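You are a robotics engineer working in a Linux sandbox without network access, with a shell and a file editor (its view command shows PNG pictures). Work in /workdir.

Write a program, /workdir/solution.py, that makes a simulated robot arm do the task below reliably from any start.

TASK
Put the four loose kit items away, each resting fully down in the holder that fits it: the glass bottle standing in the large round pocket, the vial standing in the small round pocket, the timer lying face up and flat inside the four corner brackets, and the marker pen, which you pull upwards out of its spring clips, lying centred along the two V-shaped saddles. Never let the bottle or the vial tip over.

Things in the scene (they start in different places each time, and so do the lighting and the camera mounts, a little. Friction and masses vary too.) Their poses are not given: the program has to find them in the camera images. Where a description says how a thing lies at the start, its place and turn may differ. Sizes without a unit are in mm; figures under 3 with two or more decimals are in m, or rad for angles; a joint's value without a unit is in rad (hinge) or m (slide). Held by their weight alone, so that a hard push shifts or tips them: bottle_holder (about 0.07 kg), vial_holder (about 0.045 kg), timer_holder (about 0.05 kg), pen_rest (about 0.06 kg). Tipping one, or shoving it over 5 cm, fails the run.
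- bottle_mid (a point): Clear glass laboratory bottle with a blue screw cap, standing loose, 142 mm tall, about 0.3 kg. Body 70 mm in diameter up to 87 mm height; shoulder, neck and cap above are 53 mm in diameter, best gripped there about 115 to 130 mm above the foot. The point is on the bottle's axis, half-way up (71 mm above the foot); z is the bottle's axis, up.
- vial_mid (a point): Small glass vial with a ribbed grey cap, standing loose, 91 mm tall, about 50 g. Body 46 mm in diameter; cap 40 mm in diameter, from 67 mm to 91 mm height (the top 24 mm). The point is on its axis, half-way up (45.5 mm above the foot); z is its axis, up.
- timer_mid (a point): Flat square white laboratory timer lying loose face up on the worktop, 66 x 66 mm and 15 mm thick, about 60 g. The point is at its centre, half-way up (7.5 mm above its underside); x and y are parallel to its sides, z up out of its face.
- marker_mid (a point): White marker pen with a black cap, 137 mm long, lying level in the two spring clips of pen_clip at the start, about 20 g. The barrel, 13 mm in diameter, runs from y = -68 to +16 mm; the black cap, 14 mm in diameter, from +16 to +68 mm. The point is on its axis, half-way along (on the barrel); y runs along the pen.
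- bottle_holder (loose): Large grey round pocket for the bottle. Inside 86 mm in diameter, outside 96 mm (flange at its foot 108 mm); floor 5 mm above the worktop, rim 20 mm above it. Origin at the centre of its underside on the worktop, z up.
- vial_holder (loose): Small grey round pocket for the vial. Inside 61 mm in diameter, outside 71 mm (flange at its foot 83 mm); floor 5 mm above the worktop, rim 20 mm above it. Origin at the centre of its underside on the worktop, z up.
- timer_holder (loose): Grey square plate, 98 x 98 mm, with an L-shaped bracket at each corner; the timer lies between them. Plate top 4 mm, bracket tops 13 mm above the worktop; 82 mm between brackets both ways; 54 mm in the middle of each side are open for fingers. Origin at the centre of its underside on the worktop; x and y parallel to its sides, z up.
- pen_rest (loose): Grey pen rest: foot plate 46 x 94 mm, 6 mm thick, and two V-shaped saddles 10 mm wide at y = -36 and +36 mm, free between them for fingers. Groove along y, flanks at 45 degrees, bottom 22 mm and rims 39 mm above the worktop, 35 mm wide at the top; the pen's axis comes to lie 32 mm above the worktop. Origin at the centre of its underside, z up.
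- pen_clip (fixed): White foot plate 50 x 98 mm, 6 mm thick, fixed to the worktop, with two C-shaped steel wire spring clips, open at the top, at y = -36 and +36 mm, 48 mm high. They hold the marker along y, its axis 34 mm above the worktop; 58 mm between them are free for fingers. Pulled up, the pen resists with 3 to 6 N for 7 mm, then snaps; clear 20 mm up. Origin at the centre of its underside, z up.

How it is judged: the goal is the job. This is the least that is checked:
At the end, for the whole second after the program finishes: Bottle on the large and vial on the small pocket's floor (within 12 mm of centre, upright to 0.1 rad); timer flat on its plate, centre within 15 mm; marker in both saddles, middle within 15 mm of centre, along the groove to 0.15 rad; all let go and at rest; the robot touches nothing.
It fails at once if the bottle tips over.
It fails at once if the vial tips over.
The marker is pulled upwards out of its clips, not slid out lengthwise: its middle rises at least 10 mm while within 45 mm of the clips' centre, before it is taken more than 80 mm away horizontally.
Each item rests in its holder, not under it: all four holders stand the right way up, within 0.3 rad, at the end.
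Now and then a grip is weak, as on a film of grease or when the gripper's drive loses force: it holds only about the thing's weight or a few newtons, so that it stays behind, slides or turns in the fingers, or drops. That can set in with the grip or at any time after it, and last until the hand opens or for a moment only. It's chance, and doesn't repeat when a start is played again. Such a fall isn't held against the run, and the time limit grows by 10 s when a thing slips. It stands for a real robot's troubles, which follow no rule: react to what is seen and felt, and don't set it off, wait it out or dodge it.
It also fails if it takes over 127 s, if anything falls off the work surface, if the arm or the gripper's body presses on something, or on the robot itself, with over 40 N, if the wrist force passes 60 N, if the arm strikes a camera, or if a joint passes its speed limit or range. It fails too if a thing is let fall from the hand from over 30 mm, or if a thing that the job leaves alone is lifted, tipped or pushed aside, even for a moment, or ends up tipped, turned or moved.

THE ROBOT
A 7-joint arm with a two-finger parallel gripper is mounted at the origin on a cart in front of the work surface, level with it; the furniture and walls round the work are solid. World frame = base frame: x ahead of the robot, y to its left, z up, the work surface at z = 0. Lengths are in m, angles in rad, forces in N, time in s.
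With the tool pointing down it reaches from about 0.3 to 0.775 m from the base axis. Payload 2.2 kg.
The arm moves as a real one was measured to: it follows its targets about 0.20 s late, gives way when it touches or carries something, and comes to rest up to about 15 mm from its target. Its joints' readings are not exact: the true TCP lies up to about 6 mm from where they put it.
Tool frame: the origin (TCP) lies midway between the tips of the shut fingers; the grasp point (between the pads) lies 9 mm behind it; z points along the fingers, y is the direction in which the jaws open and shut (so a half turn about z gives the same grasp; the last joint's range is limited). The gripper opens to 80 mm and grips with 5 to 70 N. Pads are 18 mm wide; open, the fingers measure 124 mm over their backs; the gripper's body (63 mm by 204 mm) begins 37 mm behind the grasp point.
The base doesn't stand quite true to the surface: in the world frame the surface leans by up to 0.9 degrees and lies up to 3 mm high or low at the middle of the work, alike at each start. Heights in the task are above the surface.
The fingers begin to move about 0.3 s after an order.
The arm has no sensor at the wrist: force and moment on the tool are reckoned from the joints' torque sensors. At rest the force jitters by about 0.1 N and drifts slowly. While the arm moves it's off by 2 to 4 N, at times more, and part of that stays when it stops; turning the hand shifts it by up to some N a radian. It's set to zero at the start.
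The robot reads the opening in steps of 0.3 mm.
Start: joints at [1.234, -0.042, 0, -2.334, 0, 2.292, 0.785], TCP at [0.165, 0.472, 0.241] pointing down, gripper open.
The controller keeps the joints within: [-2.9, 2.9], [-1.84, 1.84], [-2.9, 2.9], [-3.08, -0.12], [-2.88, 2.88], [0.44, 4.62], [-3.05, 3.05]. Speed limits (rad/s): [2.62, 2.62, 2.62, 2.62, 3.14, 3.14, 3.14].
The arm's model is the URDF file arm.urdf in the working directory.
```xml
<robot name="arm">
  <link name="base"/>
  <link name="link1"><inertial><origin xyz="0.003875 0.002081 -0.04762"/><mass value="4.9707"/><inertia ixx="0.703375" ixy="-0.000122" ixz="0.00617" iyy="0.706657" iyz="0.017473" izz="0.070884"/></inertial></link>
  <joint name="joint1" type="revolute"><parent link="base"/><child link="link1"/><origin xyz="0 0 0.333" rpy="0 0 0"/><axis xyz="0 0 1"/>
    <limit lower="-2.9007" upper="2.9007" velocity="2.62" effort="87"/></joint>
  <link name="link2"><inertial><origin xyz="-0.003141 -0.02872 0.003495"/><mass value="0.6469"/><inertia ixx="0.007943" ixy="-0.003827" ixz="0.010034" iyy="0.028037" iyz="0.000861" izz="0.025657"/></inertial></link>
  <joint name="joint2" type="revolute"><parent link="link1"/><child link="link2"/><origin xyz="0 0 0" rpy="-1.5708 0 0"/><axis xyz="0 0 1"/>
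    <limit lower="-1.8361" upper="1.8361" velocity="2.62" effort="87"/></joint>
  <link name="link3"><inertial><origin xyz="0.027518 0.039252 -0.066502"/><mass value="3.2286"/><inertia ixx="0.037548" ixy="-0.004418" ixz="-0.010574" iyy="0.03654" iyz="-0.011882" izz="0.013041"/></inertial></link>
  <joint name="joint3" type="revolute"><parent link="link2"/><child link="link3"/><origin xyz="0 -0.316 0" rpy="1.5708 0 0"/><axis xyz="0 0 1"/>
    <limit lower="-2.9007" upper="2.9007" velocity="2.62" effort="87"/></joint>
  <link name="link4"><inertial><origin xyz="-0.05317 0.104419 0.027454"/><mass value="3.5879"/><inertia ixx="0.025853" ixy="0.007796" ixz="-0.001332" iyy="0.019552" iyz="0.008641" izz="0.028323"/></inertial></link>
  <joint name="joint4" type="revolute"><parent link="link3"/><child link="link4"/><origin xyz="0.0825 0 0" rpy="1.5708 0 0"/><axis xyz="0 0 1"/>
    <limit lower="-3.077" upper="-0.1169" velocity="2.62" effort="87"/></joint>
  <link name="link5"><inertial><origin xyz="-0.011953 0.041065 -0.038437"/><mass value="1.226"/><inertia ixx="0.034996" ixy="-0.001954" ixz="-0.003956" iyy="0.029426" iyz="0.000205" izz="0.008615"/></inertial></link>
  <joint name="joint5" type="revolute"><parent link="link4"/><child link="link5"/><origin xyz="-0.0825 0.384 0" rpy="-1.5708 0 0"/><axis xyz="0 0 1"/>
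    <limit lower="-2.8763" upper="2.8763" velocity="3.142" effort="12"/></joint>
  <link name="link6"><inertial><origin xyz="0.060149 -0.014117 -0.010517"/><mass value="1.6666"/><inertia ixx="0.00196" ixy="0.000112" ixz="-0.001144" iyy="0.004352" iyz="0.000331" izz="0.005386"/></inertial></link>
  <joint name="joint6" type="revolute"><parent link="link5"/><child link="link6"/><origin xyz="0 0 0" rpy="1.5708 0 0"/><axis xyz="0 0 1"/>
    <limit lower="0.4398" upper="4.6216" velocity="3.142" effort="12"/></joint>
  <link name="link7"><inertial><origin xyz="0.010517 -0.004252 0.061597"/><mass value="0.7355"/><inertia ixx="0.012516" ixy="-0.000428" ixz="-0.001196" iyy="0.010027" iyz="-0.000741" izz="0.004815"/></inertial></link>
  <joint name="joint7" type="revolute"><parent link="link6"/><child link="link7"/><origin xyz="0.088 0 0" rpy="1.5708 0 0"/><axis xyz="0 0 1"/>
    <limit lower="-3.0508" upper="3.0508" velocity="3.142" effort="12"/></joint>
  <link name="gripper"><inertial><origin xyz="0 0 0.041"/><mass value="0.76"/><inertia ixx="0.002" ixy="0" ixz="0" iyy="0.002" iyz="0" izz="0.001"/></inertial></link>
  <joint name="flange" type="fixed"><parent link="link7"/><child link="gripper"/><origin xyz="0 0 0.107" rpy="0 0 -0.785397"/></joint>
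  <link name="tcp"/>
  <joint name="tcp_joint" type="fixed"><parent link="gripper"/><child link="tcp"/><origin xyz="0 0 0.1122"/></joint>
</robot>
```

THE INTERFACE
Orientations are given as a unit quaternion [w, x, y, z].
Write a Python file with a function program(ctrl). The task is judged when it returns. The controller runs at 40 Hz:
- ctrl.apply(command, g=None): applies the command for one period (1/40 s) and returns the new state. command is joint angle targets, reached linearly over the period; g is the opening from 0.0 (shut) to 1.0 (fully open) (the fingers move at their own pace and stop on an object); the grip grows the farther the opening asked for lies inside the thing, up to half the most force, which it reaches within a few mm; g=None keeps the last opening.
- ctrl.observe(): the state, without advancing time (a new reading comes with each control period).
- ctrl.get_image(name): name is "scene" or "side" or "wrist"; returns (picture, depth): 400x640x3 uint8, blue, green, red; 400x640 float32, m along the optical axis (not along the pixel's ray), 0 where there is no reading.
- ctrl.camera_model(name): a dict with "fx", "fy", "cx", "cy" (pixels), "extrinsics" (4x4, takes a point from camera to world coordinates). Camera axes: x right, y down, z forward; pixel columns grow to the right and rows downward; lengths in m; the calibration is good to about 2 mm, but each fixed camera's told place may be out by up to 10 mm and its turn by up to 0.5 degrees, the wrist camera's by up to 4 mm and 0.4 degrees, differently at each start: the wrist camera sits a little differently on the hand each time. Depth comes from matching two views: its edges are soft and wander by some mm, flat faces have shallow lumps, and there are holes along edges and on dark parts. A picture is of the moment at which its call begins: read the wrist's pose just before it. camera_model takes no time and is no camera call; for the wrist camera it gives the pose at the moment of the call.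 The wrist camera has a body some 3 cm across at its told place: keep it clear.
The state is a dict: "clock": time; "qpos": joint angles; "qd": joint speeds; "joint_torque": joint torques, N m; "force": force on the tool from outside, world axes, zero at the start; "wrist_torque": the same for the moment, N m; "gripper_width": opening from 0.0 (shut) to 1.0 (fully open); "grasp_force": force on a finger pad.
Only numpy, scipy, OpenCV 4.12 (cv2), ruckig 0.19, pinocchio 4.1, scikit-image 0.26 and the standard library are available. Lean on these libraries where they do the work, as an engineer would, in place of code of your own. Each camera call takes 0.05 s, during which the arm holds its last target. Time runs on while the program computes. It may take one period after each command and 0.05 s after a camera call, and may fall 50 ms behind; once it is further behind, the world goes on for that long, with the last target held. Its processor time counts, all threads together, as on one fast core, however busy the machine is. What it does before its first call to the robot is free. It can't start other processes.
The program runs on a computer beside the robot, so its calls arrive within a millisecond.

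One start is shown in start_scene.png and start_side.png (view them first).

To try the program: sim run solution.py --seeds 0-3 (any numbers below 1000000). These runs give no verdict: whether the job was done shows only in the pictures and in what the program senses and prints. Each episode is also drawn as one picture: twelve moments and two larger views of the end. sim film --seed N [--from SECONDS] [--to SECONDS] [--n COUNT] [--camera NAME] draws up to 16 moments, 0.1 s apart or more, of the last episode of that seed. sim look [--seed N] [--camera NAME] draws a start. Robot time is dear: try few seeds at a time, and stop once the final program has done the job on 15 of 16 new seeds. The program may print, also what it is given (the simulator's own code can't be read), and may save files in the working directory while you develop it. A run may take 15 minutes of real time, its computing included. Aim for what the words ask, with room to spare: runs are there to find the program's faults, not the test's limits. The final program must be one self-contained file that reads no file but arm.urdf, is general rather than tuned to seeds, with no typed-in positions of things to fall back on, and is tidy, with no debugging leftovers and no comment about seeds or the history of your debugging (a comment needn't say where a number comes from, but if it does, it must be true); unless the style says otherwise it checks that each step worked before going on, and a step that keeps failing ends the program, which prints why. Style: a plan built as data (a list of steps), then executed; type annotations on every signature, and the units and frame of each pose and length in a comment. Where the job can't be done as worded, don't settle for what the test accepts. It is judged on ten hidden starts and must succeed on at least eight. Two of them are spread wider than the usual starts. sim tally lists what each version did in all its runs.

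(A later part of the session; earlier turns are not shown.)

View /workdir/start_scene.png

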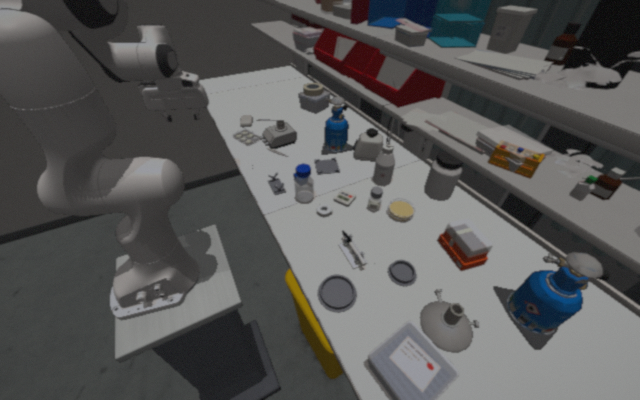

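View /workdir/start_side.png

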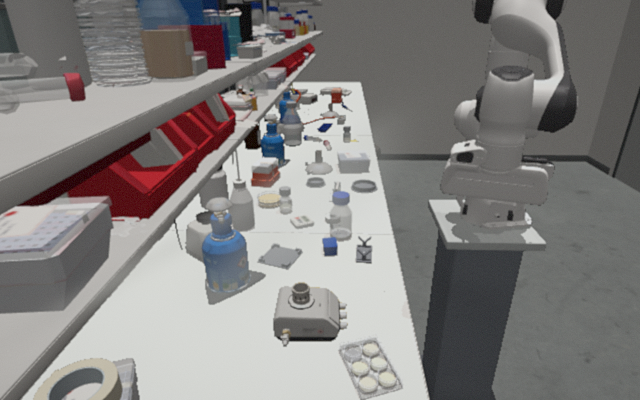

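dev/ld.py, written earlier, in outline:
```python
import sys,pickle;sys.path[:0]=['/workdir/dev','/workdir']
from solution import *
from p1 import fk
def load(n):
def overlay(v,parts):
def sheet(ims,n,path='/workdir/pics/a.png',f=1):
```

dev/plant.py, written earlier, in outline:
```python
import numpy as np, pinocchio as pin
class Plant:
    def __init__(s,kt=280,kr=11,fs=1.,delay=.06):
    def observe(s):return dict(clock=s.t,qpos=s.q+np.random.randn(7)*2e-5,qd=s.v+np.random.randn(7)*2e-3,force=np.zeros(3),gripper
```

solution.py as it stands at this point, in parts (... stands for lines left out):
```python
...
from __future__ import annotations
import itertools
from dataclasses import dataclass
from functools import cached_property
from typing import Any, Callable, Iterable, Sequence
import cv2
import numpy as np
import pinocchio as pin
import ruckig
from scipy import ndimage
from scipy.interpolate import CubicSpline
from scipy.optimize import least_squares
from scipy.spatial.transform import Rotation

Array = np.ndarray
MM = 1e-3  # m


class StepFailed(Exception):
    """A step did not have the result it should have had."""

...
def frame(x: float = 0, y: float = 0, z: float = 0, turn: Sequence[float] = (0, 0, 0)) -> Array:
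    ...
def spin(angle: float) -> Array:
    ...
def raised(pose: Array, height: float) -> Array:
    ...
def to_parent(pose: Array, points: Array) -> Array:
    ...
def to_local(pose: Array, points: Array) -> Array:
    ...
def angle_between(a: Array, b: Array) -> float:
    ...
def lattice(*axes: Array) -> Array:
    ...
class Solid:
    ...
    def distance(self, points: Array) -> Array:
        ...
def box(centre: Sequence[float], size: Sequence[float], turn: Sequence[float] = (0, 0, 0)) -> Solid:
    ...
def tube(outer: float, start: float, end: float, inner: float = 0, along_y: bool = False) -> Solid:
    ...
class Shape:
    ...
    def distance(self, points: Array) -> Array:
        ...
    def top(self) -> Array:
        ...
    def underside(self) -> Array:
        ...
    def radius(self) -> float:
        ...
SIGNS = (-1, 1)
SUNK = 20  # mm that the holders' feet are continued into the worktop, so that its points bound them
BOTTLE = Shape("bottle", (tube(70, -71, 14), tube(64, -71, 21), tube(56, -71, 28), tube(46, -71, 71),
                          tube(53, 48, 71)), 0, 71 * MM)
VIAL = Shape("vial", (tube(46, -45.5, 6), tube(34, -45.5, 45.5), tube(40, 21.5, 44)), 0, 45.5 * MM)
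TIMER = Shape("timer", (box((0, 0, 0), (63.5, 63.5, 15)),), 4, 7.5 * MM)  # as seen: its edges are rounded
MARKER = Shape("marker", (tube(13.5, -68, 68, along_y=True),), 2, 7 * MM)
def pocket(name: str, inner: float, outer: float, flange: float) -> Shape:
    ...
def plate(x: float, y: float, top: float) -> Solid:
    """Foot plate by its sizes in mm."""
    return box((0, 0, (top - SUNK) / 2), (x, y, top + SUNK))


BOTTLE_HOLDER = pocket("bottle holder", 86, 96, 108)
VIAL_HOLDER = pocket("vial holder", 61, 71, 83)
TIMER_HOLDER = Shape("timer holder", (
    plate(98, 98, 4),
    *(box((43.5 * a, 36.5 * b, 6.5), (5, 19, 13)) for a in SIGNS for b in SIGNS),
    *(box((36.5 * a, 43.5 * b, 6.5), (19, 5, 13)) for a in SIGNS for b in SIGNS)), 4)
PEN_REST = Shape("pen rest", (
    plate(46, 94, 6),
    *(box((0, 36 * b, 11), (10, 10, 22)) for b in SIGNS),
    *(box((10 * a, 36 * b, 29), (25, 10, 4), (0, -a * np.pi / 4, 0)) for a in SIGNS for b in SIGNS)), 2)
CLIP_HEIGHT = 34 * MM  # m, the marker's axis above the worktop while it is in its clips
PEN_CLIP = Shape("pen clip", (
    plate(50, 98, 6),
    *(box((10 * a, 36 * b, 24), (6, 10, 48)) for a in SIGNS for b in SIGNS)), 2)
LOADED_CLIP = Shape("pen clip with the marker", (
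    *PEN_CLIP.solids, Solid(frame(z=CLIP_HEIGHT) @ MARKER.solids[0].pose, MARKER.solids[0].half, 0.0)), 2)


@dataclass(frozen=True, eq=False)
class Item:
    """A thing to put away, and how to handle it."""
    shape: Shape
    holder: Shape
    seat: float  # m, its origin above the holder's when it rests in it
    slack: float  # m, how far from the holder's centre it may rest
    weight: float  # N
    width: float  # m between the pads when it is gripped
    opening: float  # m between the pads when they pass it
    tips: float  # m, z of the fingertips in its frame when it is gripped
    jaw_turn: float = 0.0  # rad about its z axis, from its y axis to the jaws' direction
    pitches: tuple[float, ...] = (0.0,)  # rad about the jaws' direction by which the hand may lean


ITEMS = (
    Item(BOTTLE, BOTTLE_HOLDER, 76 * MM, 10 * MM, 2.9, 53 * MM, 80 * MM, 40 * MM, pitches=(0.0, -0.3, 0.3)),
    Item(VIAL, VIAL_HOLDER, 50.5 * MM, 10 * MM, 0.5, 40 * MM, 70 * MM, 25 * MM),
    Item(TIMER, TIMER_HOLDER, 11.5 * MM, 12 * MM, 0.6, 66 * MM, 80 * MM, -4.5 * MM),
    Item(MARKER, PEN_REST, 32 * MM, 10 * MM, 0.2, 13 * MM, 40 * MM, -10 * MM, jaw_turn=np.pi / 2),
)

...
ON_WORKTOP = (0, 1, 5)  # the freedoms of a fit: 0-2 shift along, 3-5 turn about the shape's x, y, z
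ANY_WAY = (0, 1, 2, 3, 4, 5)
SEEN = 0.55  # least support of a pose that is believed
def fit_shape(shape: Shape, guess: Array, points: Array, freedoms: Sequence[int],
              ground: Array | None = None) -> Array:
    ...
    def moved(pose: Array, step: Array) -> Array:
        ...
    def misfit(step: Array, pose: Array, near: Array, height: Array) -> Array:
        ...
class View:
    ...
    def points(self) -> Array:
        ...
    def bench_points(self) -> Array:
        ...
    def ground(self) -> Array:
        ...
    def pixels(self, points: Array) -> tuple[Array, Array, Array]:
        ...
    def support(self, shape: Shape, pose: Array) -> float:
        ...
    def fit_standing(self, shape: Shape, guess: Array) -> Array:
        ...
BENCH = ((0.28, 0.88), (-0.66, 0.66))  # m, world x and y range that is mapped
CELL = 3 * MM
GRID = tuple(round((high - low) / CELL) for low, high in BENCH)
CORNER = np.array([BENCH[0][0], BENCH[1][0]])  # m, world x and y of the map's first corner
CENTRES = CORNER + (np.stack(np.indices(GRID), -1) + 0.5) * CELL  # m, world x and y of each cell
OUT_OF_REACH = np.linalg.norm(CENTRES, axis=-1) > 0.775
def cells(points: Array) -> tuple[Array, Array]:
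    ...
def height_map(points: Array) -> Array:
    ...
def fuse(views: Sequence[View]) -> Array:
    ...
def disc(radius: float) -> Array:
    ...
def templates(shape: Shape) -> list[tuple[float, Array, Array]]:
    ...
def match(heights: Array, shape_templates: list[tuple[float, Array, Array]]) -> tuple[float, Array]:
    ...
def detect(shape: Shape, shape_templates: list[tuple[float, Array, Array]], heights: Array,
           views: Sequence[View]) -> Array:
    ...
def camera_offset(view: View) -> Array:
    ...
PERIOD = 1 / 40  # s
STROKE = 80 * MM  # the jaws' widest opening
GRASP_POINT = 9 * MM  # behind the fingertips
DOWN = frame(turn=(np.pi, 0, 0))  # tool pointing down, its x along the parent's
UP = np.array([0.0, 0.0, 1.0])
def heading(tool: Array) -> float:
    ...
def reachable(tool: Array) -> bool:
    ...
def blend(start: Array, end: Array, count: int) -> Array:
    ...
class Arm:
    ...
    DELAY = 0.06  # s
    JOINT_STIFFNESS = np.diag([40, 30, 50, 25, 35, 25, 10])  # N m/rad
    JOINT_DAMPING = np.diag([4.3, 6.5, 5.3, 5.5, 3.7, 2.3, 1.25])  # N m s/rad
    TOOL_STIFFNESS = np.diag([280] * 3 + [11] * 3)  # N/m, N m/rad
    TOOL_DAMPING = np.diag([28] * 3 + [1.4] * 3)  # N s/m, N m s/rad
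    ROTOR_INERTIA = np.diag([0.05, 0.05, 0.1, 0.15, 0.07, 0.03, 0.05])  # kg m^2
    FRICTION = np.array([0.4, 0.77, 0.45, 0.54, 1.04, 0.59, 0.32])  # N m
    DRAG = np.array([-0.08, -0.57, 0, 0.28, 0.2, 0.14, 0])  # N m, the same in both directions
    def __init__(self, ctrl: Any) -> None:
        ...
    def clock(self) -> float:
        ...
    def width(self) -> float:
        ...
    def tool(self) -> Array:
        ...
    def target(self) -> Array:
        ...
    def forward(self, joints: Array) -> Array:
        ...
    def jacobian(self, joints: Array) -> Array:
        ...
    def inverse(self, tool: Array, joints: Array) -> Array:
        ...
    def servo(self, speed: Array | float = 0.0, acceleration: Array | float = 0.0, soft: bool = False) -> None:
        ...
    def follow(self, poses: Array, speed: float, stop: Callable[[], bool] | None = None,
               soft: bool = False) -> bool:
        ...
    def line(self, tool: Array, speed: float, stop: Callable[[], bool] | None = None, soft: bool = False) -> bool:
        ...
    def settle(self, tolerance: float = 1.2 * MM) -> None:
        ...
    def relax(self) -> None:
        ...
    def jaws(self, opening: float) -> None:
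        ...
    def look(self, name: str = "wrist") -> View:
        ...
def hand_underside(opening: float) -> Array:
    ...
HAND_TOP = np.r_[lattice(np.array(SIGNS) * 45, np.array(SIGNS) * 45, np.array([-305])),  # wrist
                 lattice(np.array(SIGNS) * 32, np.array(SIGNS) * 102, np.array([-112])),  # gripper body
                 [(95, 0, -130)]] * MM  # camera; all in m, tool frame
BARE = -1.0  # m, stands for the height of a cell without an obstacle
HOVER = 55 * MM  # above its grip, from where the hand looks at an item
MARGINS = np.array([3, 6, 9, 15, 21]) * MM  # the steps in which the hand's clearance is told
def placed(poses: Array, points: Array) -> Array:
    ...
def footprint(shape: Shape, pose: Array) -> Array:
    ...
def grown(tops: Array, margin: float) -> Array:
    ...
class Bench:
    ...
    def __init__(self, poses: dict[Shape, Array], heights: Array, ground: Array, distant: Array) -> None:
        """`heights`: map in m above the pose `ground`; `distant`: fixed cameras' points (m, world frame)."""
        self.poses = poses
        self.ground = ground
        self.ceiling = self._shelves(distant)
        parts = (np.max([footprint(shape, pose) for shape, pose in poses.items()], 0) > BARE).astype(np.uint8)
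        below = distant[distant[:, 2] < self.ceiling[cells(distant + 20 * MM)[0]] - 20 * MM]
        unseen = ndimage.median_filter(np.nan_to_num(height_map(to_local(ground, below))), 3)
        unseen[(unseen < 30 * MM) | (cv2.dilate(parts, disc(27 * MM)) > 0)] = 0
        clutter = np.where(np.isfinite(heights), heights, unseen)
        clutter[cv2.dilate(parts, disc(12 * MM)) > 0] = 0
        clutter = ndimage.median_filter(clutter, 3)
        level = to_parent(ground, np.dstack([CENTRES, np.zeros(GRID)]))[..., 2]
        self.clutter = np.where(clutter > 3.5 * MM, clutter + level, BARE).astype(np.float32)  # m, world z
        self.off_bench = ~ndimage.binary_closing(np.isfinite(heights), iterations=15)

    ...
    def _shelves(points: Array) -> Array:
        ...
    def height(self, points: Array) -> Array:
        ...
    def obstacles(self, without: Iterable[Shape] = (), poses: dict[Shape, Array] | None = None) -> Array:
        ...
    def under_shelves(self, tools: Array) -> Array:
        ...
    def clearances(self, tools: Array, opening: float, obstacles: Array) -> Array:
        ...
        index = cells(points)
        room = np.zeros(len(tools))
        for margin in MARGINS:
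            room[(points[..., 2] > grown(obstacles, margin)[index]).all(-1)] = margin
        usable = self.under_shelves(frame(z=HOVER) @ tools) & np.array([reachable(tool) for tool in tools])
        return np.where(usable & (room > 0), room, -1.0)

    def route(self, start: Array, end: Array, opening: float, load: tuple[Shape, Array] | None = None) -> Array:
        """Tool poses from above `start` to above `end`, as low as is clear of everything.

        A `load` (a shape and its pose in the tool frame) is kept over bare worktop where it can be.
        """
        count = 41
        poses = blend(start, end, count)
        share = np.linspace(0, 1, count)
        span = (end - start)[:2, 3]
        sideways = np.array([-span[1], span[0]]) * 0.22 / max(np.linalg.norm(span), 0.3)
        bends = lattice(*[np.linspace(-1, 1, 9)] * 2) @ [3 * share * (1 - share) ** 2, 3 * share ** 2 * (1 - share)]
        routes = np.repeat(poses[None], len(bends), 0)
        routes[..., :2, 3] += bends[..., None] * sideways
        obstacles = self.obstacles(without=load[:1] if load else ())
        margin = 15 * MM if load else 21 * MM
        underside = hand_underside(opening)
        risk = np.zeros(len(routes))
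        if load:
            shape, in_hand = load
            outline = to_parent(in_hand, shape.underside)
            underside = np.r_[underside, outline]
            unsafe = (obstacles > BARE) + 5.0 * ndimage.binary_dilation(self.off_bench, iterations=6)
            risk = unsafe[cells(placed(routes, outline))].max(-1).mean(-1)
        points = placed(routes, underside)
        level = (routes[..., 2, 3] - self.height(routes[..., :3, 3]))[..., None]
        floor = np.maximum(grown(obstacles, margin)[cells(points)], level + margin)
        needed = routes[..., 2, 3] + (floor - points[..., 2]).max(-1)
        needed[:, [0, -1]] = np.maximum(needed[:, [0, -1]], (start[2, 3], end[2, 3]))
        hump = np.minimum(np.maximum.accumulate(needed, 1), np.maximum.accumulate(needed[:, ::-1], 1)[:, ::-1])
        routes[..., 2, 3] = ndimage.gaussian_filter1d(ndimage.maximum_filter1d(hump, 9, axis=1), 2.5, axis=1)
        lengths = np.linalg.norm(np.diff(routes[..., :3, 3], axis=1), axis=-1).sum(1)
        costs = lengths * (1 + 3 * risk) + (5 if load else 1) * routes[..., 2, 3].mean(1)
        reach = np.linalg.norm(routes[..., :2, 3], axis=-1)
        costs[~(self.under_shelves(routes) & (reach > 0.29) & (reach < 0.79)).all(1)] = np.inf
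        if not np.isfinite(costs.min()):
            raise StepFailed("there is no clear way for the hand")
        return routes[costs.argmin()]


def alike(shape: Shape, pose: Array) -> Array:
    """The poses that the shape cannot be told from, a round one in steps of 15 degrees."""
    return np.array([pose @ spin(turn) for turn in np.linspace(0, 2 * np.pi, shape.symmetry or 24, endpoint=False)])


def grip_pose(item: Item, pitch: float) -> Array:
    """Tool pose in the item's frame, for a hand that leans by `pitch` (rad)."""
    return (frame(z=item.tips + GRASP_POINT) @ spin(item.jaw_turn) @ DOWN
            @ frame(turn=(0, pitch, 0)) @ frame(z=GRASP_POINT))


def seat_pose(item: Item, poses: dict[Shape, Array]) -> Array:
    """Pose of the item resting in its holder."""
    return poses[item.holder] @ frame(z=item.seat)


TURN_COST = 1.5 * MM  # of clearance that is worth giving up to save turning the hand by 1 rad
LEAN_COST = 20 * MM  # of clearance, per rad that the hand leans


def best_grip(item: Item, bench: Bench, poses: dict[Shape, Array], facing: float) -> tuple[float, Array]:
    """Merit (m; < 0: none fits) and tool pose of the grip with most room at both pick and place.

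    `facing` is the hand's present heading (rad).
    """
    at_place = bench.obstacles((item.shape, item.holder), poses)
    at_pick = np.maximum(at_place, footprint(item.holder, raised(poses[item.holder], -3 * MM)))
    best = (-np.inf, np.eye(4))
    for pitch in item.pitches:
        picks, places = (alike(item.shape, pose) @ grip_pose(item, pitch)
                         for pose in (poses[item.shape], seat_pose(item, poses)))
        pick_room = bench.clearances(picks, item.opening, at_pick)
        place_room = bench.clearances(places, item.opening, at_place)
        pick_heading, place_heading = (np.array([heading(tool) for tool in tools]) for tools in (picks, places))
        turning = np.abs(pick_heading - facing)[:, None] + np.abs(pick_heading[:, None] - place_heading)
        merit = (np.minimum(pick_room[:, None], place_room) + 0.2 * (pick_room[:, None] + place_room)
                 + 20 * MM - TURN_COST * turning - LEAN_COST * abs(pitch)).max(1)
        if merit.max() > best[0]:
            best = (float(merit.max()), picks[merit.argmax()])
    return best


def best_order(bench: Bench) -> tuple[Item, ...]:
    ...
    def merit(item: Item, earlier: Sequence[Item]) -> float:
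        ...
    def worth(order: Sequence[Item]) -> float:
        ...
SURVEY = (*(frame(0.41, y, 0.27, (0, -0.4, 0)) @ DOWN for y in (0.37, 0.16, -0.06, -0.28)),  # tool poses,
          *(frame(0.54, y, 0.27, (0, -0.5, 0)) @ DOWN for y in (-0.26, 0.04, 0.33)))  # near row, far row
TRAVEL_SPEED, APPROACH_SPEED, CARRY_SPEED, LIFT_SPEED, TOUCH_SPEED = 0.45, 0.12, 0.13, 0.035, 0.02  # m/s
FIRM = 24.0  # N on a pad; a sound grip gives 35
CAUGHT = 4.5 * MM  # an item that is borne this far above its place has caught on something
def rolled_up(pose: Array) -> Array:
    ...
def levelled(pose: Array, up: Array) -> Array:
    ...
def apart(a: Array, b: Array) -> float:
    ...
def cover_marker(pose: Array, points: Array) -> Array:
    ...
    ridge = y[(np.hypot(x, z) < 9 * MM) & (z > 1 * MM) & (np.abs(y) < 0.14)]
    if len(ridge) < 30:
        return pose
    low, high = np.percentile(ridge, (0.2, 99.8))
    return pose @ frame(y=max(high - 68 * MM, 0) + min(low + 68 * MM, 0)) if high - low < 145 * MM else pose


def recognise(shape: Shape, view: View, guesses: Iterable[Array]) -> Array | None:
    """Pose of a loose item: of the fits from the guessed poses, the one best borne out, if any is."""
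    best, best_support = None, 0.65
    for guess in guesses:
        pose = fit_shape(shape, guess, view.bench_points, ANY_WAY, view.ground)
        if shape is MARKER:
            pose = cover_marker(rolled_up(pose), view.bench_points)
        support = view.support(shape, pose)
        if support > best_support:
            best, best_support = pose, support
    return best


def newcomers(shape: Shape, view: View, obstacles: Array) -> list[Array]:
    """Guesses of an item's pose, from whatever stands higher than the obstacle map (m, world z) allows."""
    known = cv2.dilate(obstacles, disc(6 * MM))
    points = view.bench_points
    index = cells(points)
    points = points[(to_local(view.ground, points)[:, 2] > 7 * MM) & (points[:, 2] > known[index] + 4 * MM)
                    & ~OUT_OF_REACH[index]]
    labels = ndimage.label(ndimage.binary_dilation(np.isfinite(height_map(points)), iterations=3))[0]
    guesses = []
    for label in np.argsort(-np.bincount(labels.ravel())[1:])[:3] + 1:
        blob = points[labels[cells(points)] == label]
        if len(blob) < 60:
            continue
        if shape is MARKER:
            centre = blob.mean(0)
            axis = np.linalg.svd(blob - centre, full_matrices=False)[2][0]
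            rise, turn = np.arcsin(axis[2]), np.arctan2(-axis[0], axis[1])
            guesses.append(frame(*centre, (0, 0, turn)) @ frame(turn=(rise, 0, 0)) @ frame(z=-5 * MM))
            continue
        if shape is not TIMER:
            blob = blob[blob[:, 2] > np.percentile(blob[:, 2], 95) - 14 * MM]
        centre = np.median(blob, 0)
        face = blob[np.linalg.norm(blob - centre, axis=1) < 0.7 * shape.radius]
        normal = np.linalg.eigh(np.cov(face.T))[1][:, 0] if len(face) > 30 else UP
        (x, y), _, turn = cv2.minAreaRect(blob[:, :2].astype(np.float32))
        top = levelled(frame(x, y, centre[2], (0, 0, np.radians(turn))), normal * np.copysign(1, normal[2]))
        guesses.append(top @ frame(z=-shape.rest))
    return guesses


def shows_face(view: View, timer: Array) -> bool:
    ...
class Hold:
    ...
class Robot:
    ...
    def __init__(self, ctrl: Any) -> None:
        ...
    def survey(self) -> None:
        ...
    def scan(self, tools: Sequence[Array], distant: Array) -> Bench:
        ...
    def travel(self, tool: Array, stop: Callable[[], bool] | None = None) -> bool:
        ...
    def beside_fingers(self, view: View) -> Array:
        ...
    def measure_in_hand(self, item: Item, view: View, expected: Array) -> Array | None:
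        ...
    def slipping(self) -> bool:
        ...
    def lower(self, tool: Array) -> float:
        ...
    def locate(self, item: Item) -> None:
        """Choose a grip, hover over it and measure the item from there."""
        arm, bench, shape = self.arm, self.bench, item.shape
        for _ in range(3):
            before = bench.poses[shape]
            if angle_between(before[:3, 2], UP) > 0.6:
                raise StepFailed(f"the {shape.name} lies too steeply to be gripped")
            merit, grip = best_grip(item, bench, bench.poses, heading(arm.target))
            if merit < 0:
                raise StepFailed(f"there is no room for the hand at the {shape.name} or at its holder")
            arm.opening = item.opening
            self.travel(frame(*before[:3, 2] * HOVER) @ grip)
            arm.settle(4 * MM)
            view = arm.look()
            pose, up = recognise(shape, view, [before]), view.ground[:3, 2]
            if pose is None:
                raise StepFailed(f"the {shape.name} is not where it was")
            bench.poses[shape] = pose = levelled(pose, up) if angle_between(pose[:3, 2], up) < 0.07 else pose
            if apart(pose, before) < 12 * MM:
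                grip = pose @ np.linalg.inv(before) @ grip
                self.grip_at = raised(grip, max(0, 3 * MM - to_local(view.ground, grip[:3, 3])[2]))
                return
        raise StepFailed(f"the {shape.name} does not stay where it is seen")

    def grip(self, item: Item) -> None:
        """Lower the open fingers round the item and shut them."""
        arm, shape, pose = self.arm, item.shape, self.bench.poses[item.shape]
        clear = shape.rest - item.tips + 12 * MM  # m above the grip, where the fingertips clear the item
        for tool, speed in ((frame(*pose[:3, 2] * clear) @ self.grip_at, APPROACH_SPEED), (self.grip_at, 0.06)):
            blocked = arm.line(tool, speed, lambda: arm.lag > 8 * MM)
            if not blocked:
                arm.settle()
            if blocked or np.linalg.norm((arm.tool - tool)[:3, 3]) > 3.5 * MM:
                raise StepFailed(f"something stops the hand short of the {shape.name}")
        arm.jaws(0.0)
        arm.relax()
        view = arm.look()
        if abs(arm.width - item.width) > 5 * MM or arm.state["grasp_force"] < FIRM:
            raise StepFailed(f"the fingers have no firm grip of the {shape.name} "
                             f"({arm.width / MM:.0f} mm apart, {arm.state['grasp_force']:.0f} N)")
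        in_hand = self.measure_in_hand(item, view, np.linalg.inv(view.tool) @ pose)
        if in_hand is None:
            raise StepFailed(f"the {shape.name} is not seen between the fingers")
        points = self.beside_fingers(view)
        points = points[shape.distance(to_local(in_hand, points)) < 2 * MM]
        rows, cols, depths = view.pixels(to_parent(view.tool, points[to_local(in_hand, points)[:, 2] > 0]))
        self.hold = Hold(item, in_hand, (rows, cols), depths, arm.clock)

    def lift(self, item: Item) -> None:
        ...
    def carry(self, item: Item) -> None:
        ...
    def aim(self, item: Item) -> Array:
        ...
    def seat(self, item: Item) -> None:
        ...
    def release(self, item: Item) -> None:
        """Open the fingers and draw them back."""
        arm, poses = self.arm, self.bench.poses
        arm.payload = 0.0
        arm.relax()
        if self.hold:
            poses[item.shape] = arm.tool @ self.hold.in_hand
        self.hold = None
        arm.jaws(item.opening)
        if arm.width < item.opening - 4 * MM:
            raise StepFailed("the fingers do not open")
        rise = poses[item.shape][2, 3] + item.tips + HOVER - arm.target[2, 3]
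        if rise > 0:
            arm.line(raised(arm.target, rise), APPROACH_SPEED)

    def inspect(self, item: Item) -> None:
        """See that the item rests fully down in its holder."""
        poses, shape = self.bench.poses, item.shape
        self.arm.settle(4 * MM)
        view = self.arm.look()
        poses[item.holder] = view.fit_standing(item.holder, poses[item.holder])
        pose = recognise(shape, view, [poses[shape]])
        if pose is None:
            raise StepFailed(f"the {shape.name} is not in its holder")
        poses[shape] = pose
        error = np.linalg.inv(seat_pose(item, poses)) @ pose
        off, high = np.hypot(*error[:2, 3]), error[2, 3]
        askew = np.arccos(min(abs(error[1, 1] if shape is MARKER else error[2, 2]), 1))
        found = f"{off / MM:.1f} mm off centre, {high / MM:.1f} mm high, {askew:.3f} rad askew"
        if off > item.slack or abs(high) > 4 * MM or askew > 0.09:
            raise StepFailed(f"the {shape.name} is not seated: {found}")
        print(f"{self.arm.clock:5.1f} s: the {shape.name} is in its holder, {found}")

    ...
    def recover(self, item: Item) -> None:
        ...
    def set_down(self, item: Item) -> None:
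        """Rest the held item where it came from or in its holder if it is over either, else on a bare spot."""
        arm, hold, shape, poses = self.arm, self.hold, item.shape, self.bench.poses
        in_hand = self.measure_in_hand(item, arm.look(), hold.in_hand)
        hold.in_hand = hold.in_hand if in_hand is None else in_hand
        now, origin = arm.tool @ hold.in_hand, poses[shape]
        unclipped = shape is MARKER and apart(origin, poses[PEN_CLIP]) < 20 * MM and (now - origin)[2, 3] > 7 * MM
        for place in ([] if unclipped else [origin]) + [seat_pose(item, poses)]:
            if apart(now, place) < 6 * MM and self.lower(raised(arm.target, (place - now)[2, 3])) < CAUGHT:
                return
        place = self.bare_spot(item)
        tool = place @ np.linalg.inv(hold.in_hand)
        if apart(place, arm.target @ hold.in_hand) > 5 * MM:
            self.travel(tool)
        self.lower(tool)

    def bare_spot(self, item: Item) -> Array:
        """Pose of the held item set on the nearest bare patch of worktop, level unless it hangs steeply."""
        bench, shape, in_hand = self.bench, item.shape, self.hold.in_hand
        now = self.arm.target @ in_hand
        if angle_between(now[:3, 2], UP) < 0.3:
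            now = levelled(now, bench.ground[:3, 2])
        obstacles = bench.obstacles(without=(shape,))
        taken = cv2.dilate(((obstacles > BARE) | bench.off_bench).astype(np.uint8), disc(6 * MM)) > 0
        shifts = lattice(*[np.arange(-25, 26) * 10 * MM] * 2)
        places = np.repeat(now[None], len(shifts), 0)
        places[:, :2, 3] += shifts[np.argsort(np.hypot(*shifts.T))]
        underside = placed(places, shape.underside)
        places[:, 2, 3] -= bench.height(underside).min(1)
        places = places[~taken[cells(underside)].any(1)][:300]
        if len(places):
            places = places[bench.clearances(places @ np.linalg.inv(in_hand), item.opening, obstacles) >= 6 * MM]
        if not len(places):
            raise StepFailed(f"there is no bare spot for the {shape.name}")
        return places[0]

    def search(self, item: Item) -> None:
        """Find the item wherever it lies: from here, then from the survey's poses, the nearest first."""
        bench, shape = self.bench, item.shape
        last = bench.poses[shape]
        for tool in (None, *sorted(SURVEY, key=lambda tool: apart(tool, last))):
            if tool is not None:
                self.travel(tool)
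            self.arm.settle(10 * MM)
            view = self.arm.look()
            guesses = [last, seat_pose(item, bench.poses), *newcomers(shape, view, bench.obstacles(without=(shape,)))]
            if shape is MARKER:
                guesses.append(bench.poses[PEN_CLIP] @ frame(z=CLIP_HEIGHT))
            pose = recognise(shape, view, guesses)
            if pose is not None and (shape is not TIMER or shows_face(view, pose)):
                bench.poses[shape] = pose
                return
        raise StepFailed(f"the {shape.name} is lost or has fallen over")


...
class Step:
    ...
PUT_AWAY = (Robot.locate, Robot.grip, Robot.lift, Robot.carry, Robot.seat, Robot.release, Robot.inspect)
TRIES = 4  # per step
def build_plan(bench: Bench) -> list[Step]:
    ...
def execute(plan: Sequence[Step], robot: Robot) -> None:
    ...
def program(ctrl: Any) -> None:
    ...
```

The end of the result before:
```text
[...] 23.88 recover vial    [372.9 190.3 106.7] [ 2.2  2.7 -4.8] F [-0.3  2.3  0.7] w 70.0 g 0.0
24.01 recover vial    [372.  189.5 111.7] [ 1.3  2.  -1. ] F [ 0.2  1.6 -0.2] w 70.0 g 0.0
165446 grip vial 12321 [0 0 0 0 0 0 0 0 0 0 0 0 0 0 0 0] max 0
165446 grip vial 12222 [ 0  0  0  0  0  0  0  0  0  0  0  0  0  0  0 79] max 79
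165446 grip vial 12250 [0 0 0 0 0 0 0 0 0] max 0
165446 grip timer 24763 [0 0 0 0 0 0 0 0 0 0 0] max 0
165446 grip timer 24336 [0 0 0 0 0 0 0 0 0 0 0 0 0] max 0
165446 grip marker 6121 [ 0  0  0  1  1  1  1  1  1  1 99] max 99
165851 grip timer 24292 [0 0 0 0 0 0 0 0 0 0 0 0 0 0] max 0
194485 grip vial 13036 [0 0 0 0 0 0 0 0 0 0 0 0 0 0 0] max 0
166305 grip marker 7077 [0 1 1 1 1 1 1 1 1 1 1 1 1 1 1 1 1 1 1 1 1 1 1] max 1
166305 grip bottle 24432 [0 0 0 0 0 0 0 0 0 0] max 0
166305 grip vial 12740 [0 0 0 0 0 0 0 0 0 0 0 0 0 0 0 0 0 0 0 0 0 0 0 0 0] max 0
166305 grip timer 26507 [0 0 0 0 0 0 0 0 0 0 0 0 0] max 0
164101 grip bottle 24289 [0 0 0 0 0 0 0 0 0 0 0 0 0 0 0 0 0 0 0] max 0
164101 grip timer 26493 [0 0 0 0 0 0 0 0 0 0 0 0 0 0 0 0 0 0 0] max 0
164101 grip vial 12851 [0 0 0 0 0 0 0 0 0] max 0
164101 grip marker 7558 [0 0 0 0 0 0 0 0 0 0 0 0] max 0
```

```bash
cd /workdir; python3 - <<'E'
s=open('solution.py').read()
def R(a,b):
    global s
    assert s.count(a)==1,(a,s.count(a));s=s.replace(a,b)
def B(a,b,new):
    global s
    i=s.index(a);j=s.index(b,i);s=s[:i]+new+s[j:]
R('from scipy.spatial.transform import Rotation\n','from scipy.spatial.transform import Rotation\nfrom skimage.graph import MCP_Geometric\n')
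R('''    pitches: tuple[float, ...] = (0.0,)  # rad about the jaws' direction by which the hand may lean
''','''    leans: tuple[float, ...] = (0.0,)  # rad about the jaws' direction by which the hand may lean
    shifts: tuple[float, ...] = (0.0,)  # m along the tool's x by which its middle may lie off the fingers
''')
R('pitches=(0.0, -0.3, 0.3)','leans=(0.0, -0.3, 0.3)')
R('13 * MM, 40 * MM, -10 * MM, jaw_turn=np.pi / 2),','13 * MM, 27 * MM, -10 * MM, jaw_turn=np.pi / 2,\n         shifts=(0.0, 15 * MM, 55 * MM)),')
B('def grip_pose(','def seat_pose(','''def grip_pose(item: Item, lean: float, shift: float) -> Array:
    """Tool pose in the item's frame, for one of its leans (rad) and one of its shifts (m)."""
    return (frame(z=item.tips + GRASP_POINT) @ spin(item.jaw_turn) @ DOWN
            @ frame(x=-shift, turn=(0, lean, 0)) @ frame(z=GRASP_POINT))


''')
R('''that the hand leans
''','''that the hand leans
SHIFT_COST = 0.35  # m of clearance, per m that the grip is off the item's middle
''')
R('for pitch in item.pitches:','for lean, shift in itertools.product(item.leans, item.shifts):')
R('grip_pose(item, pitch)','grip_pose(item, lean, shift)')
B('        merit = (np.minimum(pick_room','        if merit.max()','''        merit = (np.minimum(pick_room[:, None], place_room) + 0.2 * (pick_room[:, None] + place_room)
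                 + 50 * MM - TURN_COST * turning - LEAN_COST * abs(lean) - SHIFT_COST * shift).max(1)
''')
B('    def route(','def alike(','''    def route(self, start: Array, end: Array, opening: float, load: tuple[Shape, Array] | None = None) -> Array:
        """Tool poses from above `start` to above `end`, as low as is clear of everything; opening in m.

        A `load` (a shape and its pose in the tool frame) is kept close over bare worktop where it can
        be, and away from the bench's edge, so that it comes to no harm if it drops.
        """
        obstacles = self.obstacles(without=load[:1] if load else ())
        margin = 13 * MM if load else 21 * MM
        floor = np.maximum(grown(obstacles, margin), self.level + margin)
        outline = to_parent(load[1], load[0].underside) if load else np.empty((0, 3))
        underside = np.r_[hand_underside(opening), outline]
        track = self._cheapest_track(start, end, floor, underside, outline, self._hazard(obstacles))
        length = np.r_[0, np.cumsum(np.linalg.norm(np.diff(track, axis=0) * (1, 1, ROUTE_STEP / TURN_STEP), axis=1))]
        count = max(round(length[-1] / (8 * MM)), 12)
        track = np.transpose([np.interp(np.linspace(0, length[-1], count), length, axis) for axis in track.T])
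        detour = ndimage.gaussian_filter1d(track - np.linspace(track[0], track[-1], count), 2.5 if load else 6, axis=0)
        poses = blend(start, end, count)
        for pose, (x, y, turn) in zip(poses, detour - np.linspace(detour[0], detour[-1], count)):
            pose[:3, :3] = (spin(turn) @ pose)[:3, :3]
            pose[:2, 3] += x, y
        points = placed(poses, underside)
        needed = poses[:, 2, 3] + (floor[cells(points)] - points[..., 2]).max(-1)
        needed[[0, -1]] = np.maximum(needed[[0, -1]], (start[2, 3], end[2, 3]))
        if not load:
            needed = np.minimum(np.maximum.accumulate(needed), np.maximum.accumulate(needed[::-1])[::-1])
        poses[:, 2, 3] = ndimage.gaussian_filter1d(ndimage.maximum_filter1d(needed, 9), 2.2)
        if not self.under_shelves(poses).all():
            raise StepFailed("there is no clear way for the hand")
        return poses

    def _hazard(self, obstacles: Array) -> Array:
        """Map of how bad a place each cell is for a load to fall on, given the obstacles (m, world z)."""
        to_thing, to_edge = (ndimage.distance_transform_edt(clear) * CELL for clear in (obstacles == BARE, ~self.off_bench))
        return (6 * (1 - to_thing / 0.02).clip(0, 1) ** 2 + 12 * (1 - to_edge / 0.07).clip(0, 1)).astype(np.float32)

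    def _cheapest_track(self, start: Array, end: Array, floor: Array, underside: Array, outline: Array,
                        hazard: Array) -> Array:
        """Rows of world x, y (m) and heading (rad) of the cheapest way between two tool poses.

        It costs to have the `underside` points high above the `floor` map (m, world z), and the load's
        `outline` over a hazard; both sets of points are in m in the tool frame.
        """
        stride, reach = round(ROUTE_STEP / CELL), round(0.22 / CELL)
        places = CENTRES[::stride, ::stride]

        def under(values: Array, offsets: Array) -> Array:
            """The map's values at each offset (m, world axes) from each of the places."""
            windows = np.lib.stride_tricks.sliding_window_view(np.pad(values, reach, "edge"), (2 * reach + 1,) * 2)
            rows, cols = np.rint(offsets[:, :2] / CELL).astype(int).T + reach
            return windows[::stride, ::stride][:, :, rows, cols]

        first, last = heading(start), heading(end)
        spare = np.pi / 2 if len(outline) else 0
        headings = np.arange(min(first, last) - spare, max(first, last) + spare + TURN_STEP, TURN_STEP)
        radius, bearing = np.linalg.norm(places, axis=-1), np.arctan2(places[..., 1], places[..., 0])
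        costs = np.ones((*radius.shape, len(headings)))
        for layer, turn in enumerate(headings):
            axes = (spin(turn - last) @ end)[:3, :3].T
            offsets, top = underside @ axes, HAND_TOP @ axes + 20 * MM
            height = (under(floor, offsets) - offsets[:, 2].astype(np.float32)).max(-1)
            shelf = (self.ceiling[cells(places[:, :1] + top[:, :2])[0]] - top[:, 2]).min(-1, keepdims=True)
            costs[..., layer] += (100 if len(outline) else 2) * (height - height.min())
            if len(outline):
                costs[..., layer] += under(hazard, outline @ axes).max(-1)
            barred = (height > shelf) | (radius < 0.33) | (radius > 0.77) | (np.abs(bearing + np.pi / 4 - turn) > 2.75)
            costs[barred, layer] += 1000
        ends = [(*np.unravel_index(np.linalg.norm(places - tool[:2, 3], axis=-1).argmin(), radius.shape),
                 np.abs(headings - heading(tool)).argmin()) for tool in (start, end)]
        search = MCP_Geometric(costs)
        search.find_costs(ends[:1], ends[1:])
        rows, cols, layers = np.transpose(search.traceback(ends[1]))
        return np.c_[places[rows, cols], headings[layers]]


''')
R('''MARGINS = ''','''ROUTE_STEP, TURN_STEP = 12 * MM, np.radians(15)  # of the grid on which routes are searched
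MARGINS = ''')
R('''        level = to_parent(ground, np.dstack([CENTRES, np.zeros(GRID)]))[..., 2]
        self.clutter = np.where(clutter > 3.5 * MM, clutter + level, BARE).astype(np.float32)  # m, world z
        self.off_bench = ~ndimage.binary_closing(np.isfinite(heights), iterations=15)
''','''        self.level = to_parent(ground, np.dstack([CENTRES, np.zeros(GRID)]))[..., 2].astype(np.float32)  # m, world z
        self.clutter = np.where(clutter > 3.5 * MM, clutter + self.level, BARE).astype(np.float32)  # m, world z
        self.off_bench = ~ndimage.binary_fill_holes(ndimage.binary_closing(np.isfinite(heights), iterations=3))
''')
B('def recognise(','def newcomers(','''def recognise(shape: Shape, view: View, guess: Array) -> Array | None:
    """Pose of a loose item near the guessed one, if the view bears one out."""
    pose = fit_shape(shape, guess, view.bench_points, ANY_WAY, view.ground)
    if shape is MARKER:
        pose = cover_marker(rolled_up(pose), view.bench_points)
    return pose if view.support(shape, pose) > 0.65 else None


''')
R('recognise(shape, view, [before])','recognise(shape, view, before)')
R('recognise(shape, view, [poses[shape]])','recognise(shape, view, poses[shape])')
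R('''            arm.opening = item.opening
            self.travel(''','''            arm.opening = max(item.opening, VIEW_OPENING)
            self.travel(''')
R('''        for tool, speed in ((frame''','''        arm.jaws(item.opening)
        for tool, speed in ((frame''')
R('''            arm.line(raised(arm.target, rise), APPROACH_SPEED)
''','''            arm.line(raised(arm.target, rise), APPROACH_SPEED)
        arm.jaws(max(item.opening, VIEW_OPENING))
''')
R('''FIRM = ''','''VIEW_OPENING = 50 * MM  # the least at which the fingers hide little of what lies below them
FIRM = ''')
B('        in_hand = self.measure_in_hand(item, arm.look(), hold.in_hand)\n        hold.in_hand = hold','        unclipped','''        in_hand = self.measure_in_hand(item, arm.look(), hold.in_hand)
        hold.in_hand = hold.in_hand if in_hand is None else in_hand
        now, origin = arm.tool @ hold.in_hand, poses[shape]
        between_pads = np.array([(0, 0, -3), (0, 0, -9)]) * MM  # tool frame
        seen_held = in_hand is not None and shape.distance(to_local(in_hand, between_pads)).min() < 0
        landed = self.bench.height(to_parent(now, shape.underside)).min() < 3 * MM
        if landed or not (seen_held or arm.state["grasp_force"] > FIRM):
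            return
''')
R('''.astype(np.uint8), disc(6 * MM)) > 0''','''.astype(np.uint8), disc(12 * MM)) > 0''')
B('            guesses = [last, seat_pose','        raise StepFailed(f"the {shape.name} is lost','''            guesses = [last, seat_pose(item, bench.poses), *newcomers(shape, view, obstacles)]
            if shape is MARKER:
                guesses.append(bench.poses[PEN_CLIP] @ frame(z=CLIP_HEIGHT))
            found = [pose for guess in guesses if (pose := recognise(shape, view, guess)) is not None
                     and plausible(pose) and (shape is not TIMER or shows_face(view, pose))]
            if found:
                bench.poses[shape] = max(found, key=lambda pose: view.support(shape, pose))
                return
''')
R('''        last = bench.poses[shape]
''','''        last, obstacles = bench.poses[shape], bench.obstacles(without=(shape,))

        def plausible(pose: Array) -> bool:
            """Whether the item could rest at that pose, and is not just the top of something else."""
            top = to_parent(pose, shape.top)
            return bool(-8 * MM < bench.height(pose[:3, 3]) - shape.rest < 55 * MM
                        and (top[:, 2] > obstacles[cells(top)] + 4 * MM).mean() > 0.5)

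''')
open('solution.py','w').write(s)
E
cat > dev/t6.py <<'E'
from ld import *
import time,os,glob
os.chdir('/workdir')
from plant import Plant
S=[BOTTLE,VIAL,TIMER,LOADED_CLIP,BOTTLE_HOLDER,VIAL_HOLDER,TIMER_HOLDER,PEN_REST];TT={s:templates(s) for s in S};rows=[]
def bench(n):
    log,V,ev=load(n);W=[v for v in V if v.f in('scan','survey') and v.t>.5];H=fuse(W);poses={s:detect(s,TT[s],H,W) for s in S}
    poses[PEN_CLIP]=poses.pop(LOADED_CLIP);poses[MARKER]=poses[PEN_CLIP]@frame(z=CLIP_HEIGHT)
    d=np.r_[V[1].points,V[2].points];d=d[(d[:,0]>.33)&(d[:,0]<1)&(abs(d[:,1])<.7)]
    return Bench(poses,H,np.mean([v.ground for v in W],0),d),H
if __name__=='__main__':
  for n in sys.argv[1:]:
    B,H=bench(n);o=best_order(B);print(n,[round(match(H,TT[s])[0],2) for s in S])
    O=B.obstacles();im=cv2.applyColorMap(np.clip(O/.2*255+20,0,255).astype(np.uint8),cv2.COLORMAP_TURBO);im[B.off_bench&(O<0)]=0;cur=SURVEY[-1]
    for it in o:
        m,g=best_grip(it,B,B.poses,heading(cur));ih=np.linalg.inv(g)@B.poses[it.shape]
        t=time.time();r=B.route(cur,raised(g,HOVER),.08);t0=time.time()-t;im[cells(r[:,:3,3])]=(0,160,0)
        tools=alike(it.shape,seat_pose(it,B.poses))@np.linalg.inv(ih);room=B.clearances(tools,it.opening,B.obstacles((it.shape,it.holder)));e=tools[np.argmax(room-TURN_COST*np.abs([heading(t)-heading(g) for t in tools]))]
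        t=time.time();r=B.route(raised(g,.032 if it.shape is MARKER else .018),e,it.width,(it.shape,ih))
        print('  ',it.shape.name,'merit %.0f room %.0f t %.2f %.2f'%(m*1e3,room.max()*1e3,t0,time.time()-t),len(r),((r@ih)[::len(r)//10+1,2,3]-it.shape.rest)*1e3,np.array([heading(x) for x in r[::len(r)//6+1]]))
        im[cells(r[:,:3,3])]=255;B.poses[it.shape]=seat_pose(it,B.poses);cur=raised(e,HOVER)
    rows.append(cv2.resize(im[::-1,::-1],None,fx=2,fy=2,interpolation=0))
  sheet(rows,2)
E
OMP_NUM_THREADS=1 python3 dev/t6.py 165446 165851 194485 166305 164101 183864
```

View /workdir/pics/a.png

```text
165446 [0.13, 0.07, 0.08, 0.19, 0.16, 0.2, 0.12, 0.17]
   vial merit 79 room 21 t 0.04 0.12 96 [23.2 15.9 15.6 18.  20.2 19.2 33.3 33.4 28.8 36.1] [0.  0.  0.2 0.3 0.8 0. ]
   timer merit 77 room 21 t 0.03 0.13 27 [22.3 21.1 18.5 20.5 27.7 31.  31.3 31.3 31.4] [-0.   0.5  1.1  1.4  1.5  1.5]
   marker merit 71 room 21 t 0.03 0.13 120 [ 67.4  36.4  33.1  28.4  19.5  53.8 114.4  70.   42.2  99. ] [1.3 1.5 1.  1.7 1.5 1.3]
   bottle merit 79 room 21 t 0.03 0.10 25 [19.1 18.  18.3 27.3 34.4 35.5 35.7 35.7 35.7] [1.8 1.8 1.8 1.8 1.8]
165851 [0.08, 0.11, 0.06, 0.17, 0.14, 0.16, 0.16, 0.17]
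   timer merit 74 room 21 t 0.07 0.15 99 [23.5 32.4 36.6 36.9 34.2 35.4 34.  26.9 48.1 29.7] [1.8 2.8 3.1 3.1 2.6 3.5]
   marker merit 65 room 21 t 0.06 0.18 124 [63.8 60.1 20.3 19.9 16.6 16.3 19.5 19.  24.6 59.1] [ 1.   1.1  1.6  1.6  0.2 -1.5]
   bottle merit 79 room 21 t 0.03 0.09 23 [54.8 55.4 55.7 54.9 50.8 42.6 38.9 38.4] [-1.6 -1.6 -1.6 -1.6 -1.6 -1.6]
   vial merit 79 room 21 t 0.03 0.10 71 [22.9 13.2 14.6 45.6 41.  25.2 22.5 26.1 34.7] [-1.6 -0.5 -0.4 -0.1 -0.  -1.2]
194485 [0.09, 0.08, 0.07, 0.16, 0.14, 0.13, 0.15, 0.26]
   vial merit 79 room 21 t 0.05 0.12 93 [19.8 11.8 13.  21.2 33.4 29.2 41.2 27.5 29.8 32.1] [ 0. -0. -0. -0. -0. -0.]
   marker merit 70 room 21 t 0.05 0.09 29 [65.1 65.1 65.1 64.8 62.9 60.5 59.8 59.8 59.6 58.7] [-1.4 -1.4 -1.4 -1.4 -1.4 -1.4]
   bottle merit 79 room 21 t 0.03 0.11 29 [21.  18.9 14.1 14.  23.6 34.3 36.8 36.9 37.  37. ] [-1.3 -1.3 -1.3 -1.3 -1.3 -1.3]
   timer merit 77 room 21 t 0.04 0.10 68 [23.  15.4 14.6 14.7 14.7 26.6 33.9 34.  33.4 27.6] [-0.1  0.2  0.2  0.2  0.6  0.4]
166305 [0.08, 0.12, 0.05, 0.36, 0.18, 0.18, 0.18, 0.17]
   marker merit 63 room 21 t 0.05 0.11 73 [ 70.1  70.8 100.6 102.1  90.7 106.3  25.8  31.7  55.6  58. ] [ 1.4  0.7 -0.  -0.   0.5  1.5]
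   bottle merit 79 room 21 t 0.03 0.09 22 [22.1 23.4 29.6 34.9 35.7 35.7 35.5 35.3] [1.6 1.6 1.6 1.6 1.6 1.6]
   vial merit 79 room 21 t 0.03 0.11 117 [17.6 15.6 16.8 17.  16.8 16.7 16.1 15.1 15.7 40.2] [1.6 1.6 1.6 1.6 1.6 1.6]
   timer merit 77 room 21 t 0.03 0.10 30 [22.5 19.6 20.1 29.  30.9 31.4 31.9 32. ] [2.2 2.2 2.5 2.9 2.9]
164101 [0.07, 0.1, 0.1, 0.25, 0.2, 0.18, 0.18, 0.25]
   bottle merit 79 room 21 t 0.04 0.12 52 [19.8 17.9 34.9 47.8 48.  47.9 42.7 36.1 35.8] [-0.   0.   0.3  0.3  0.2  0. ]
   timer merit 78 room 21 t 0.03 0.11 54 [18.2 16.5 17.8 33.9 43.7 37.8 30.4 31.  30.9] [-0.6 -0.6 -0.6 -0.7 -0.5 -0.5]
   vial merit 79 room 21 t 0.04 0.10 16 [25.  27.4 32.3 36.3 37.8 38.  38.  38. ] [-0.5 -0.5 -0.5 -0.5 -0.5 -0.5]
   marker merit 69 room 21 t 0.05 0.11 31 [68.6 68.5 66.  58.4 55.  60.4 61.2 60.7] [-2.1 -2.  -1.7 -1.3 -1.3 -1.3]
183864 [0.06, 0.1, 0.06, 0.21, 0.15, 0.16, 0.16, 0.25]
   vial merit 79 room 21 t 0.03 0.10 74 [18.2 16.9 17.7 47.9 51.9 55.3 51.  19.2 37.7 37.8] [-0.  -0.   0.   0.3  0.3 -0. ]
   timer merit 77 room 21 t 0.04 0.09 24 [24.4 23.3 24.4 29.4 31.1 31.2 31.2 31. ] [-1.  -1.3 -1.7 -1.7 -1.7]
   bottle merit 79 room 21 t 0.03 0.09 33 [20.1 17.3 13.2 13.3 21.5 31.8 33.1 33.3 33.3] [-1.6 -1.6 -1.6 -1.6 -1.6 -1.6]
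   marker merit 67 room 21 t 0.06 0.10 64 [59.2 57.6 47.  47.7 33.1 32.2 56.4 58.9 58.9 57.6] [1.3 1.3 1.9 2.  1.9 1.7]
```

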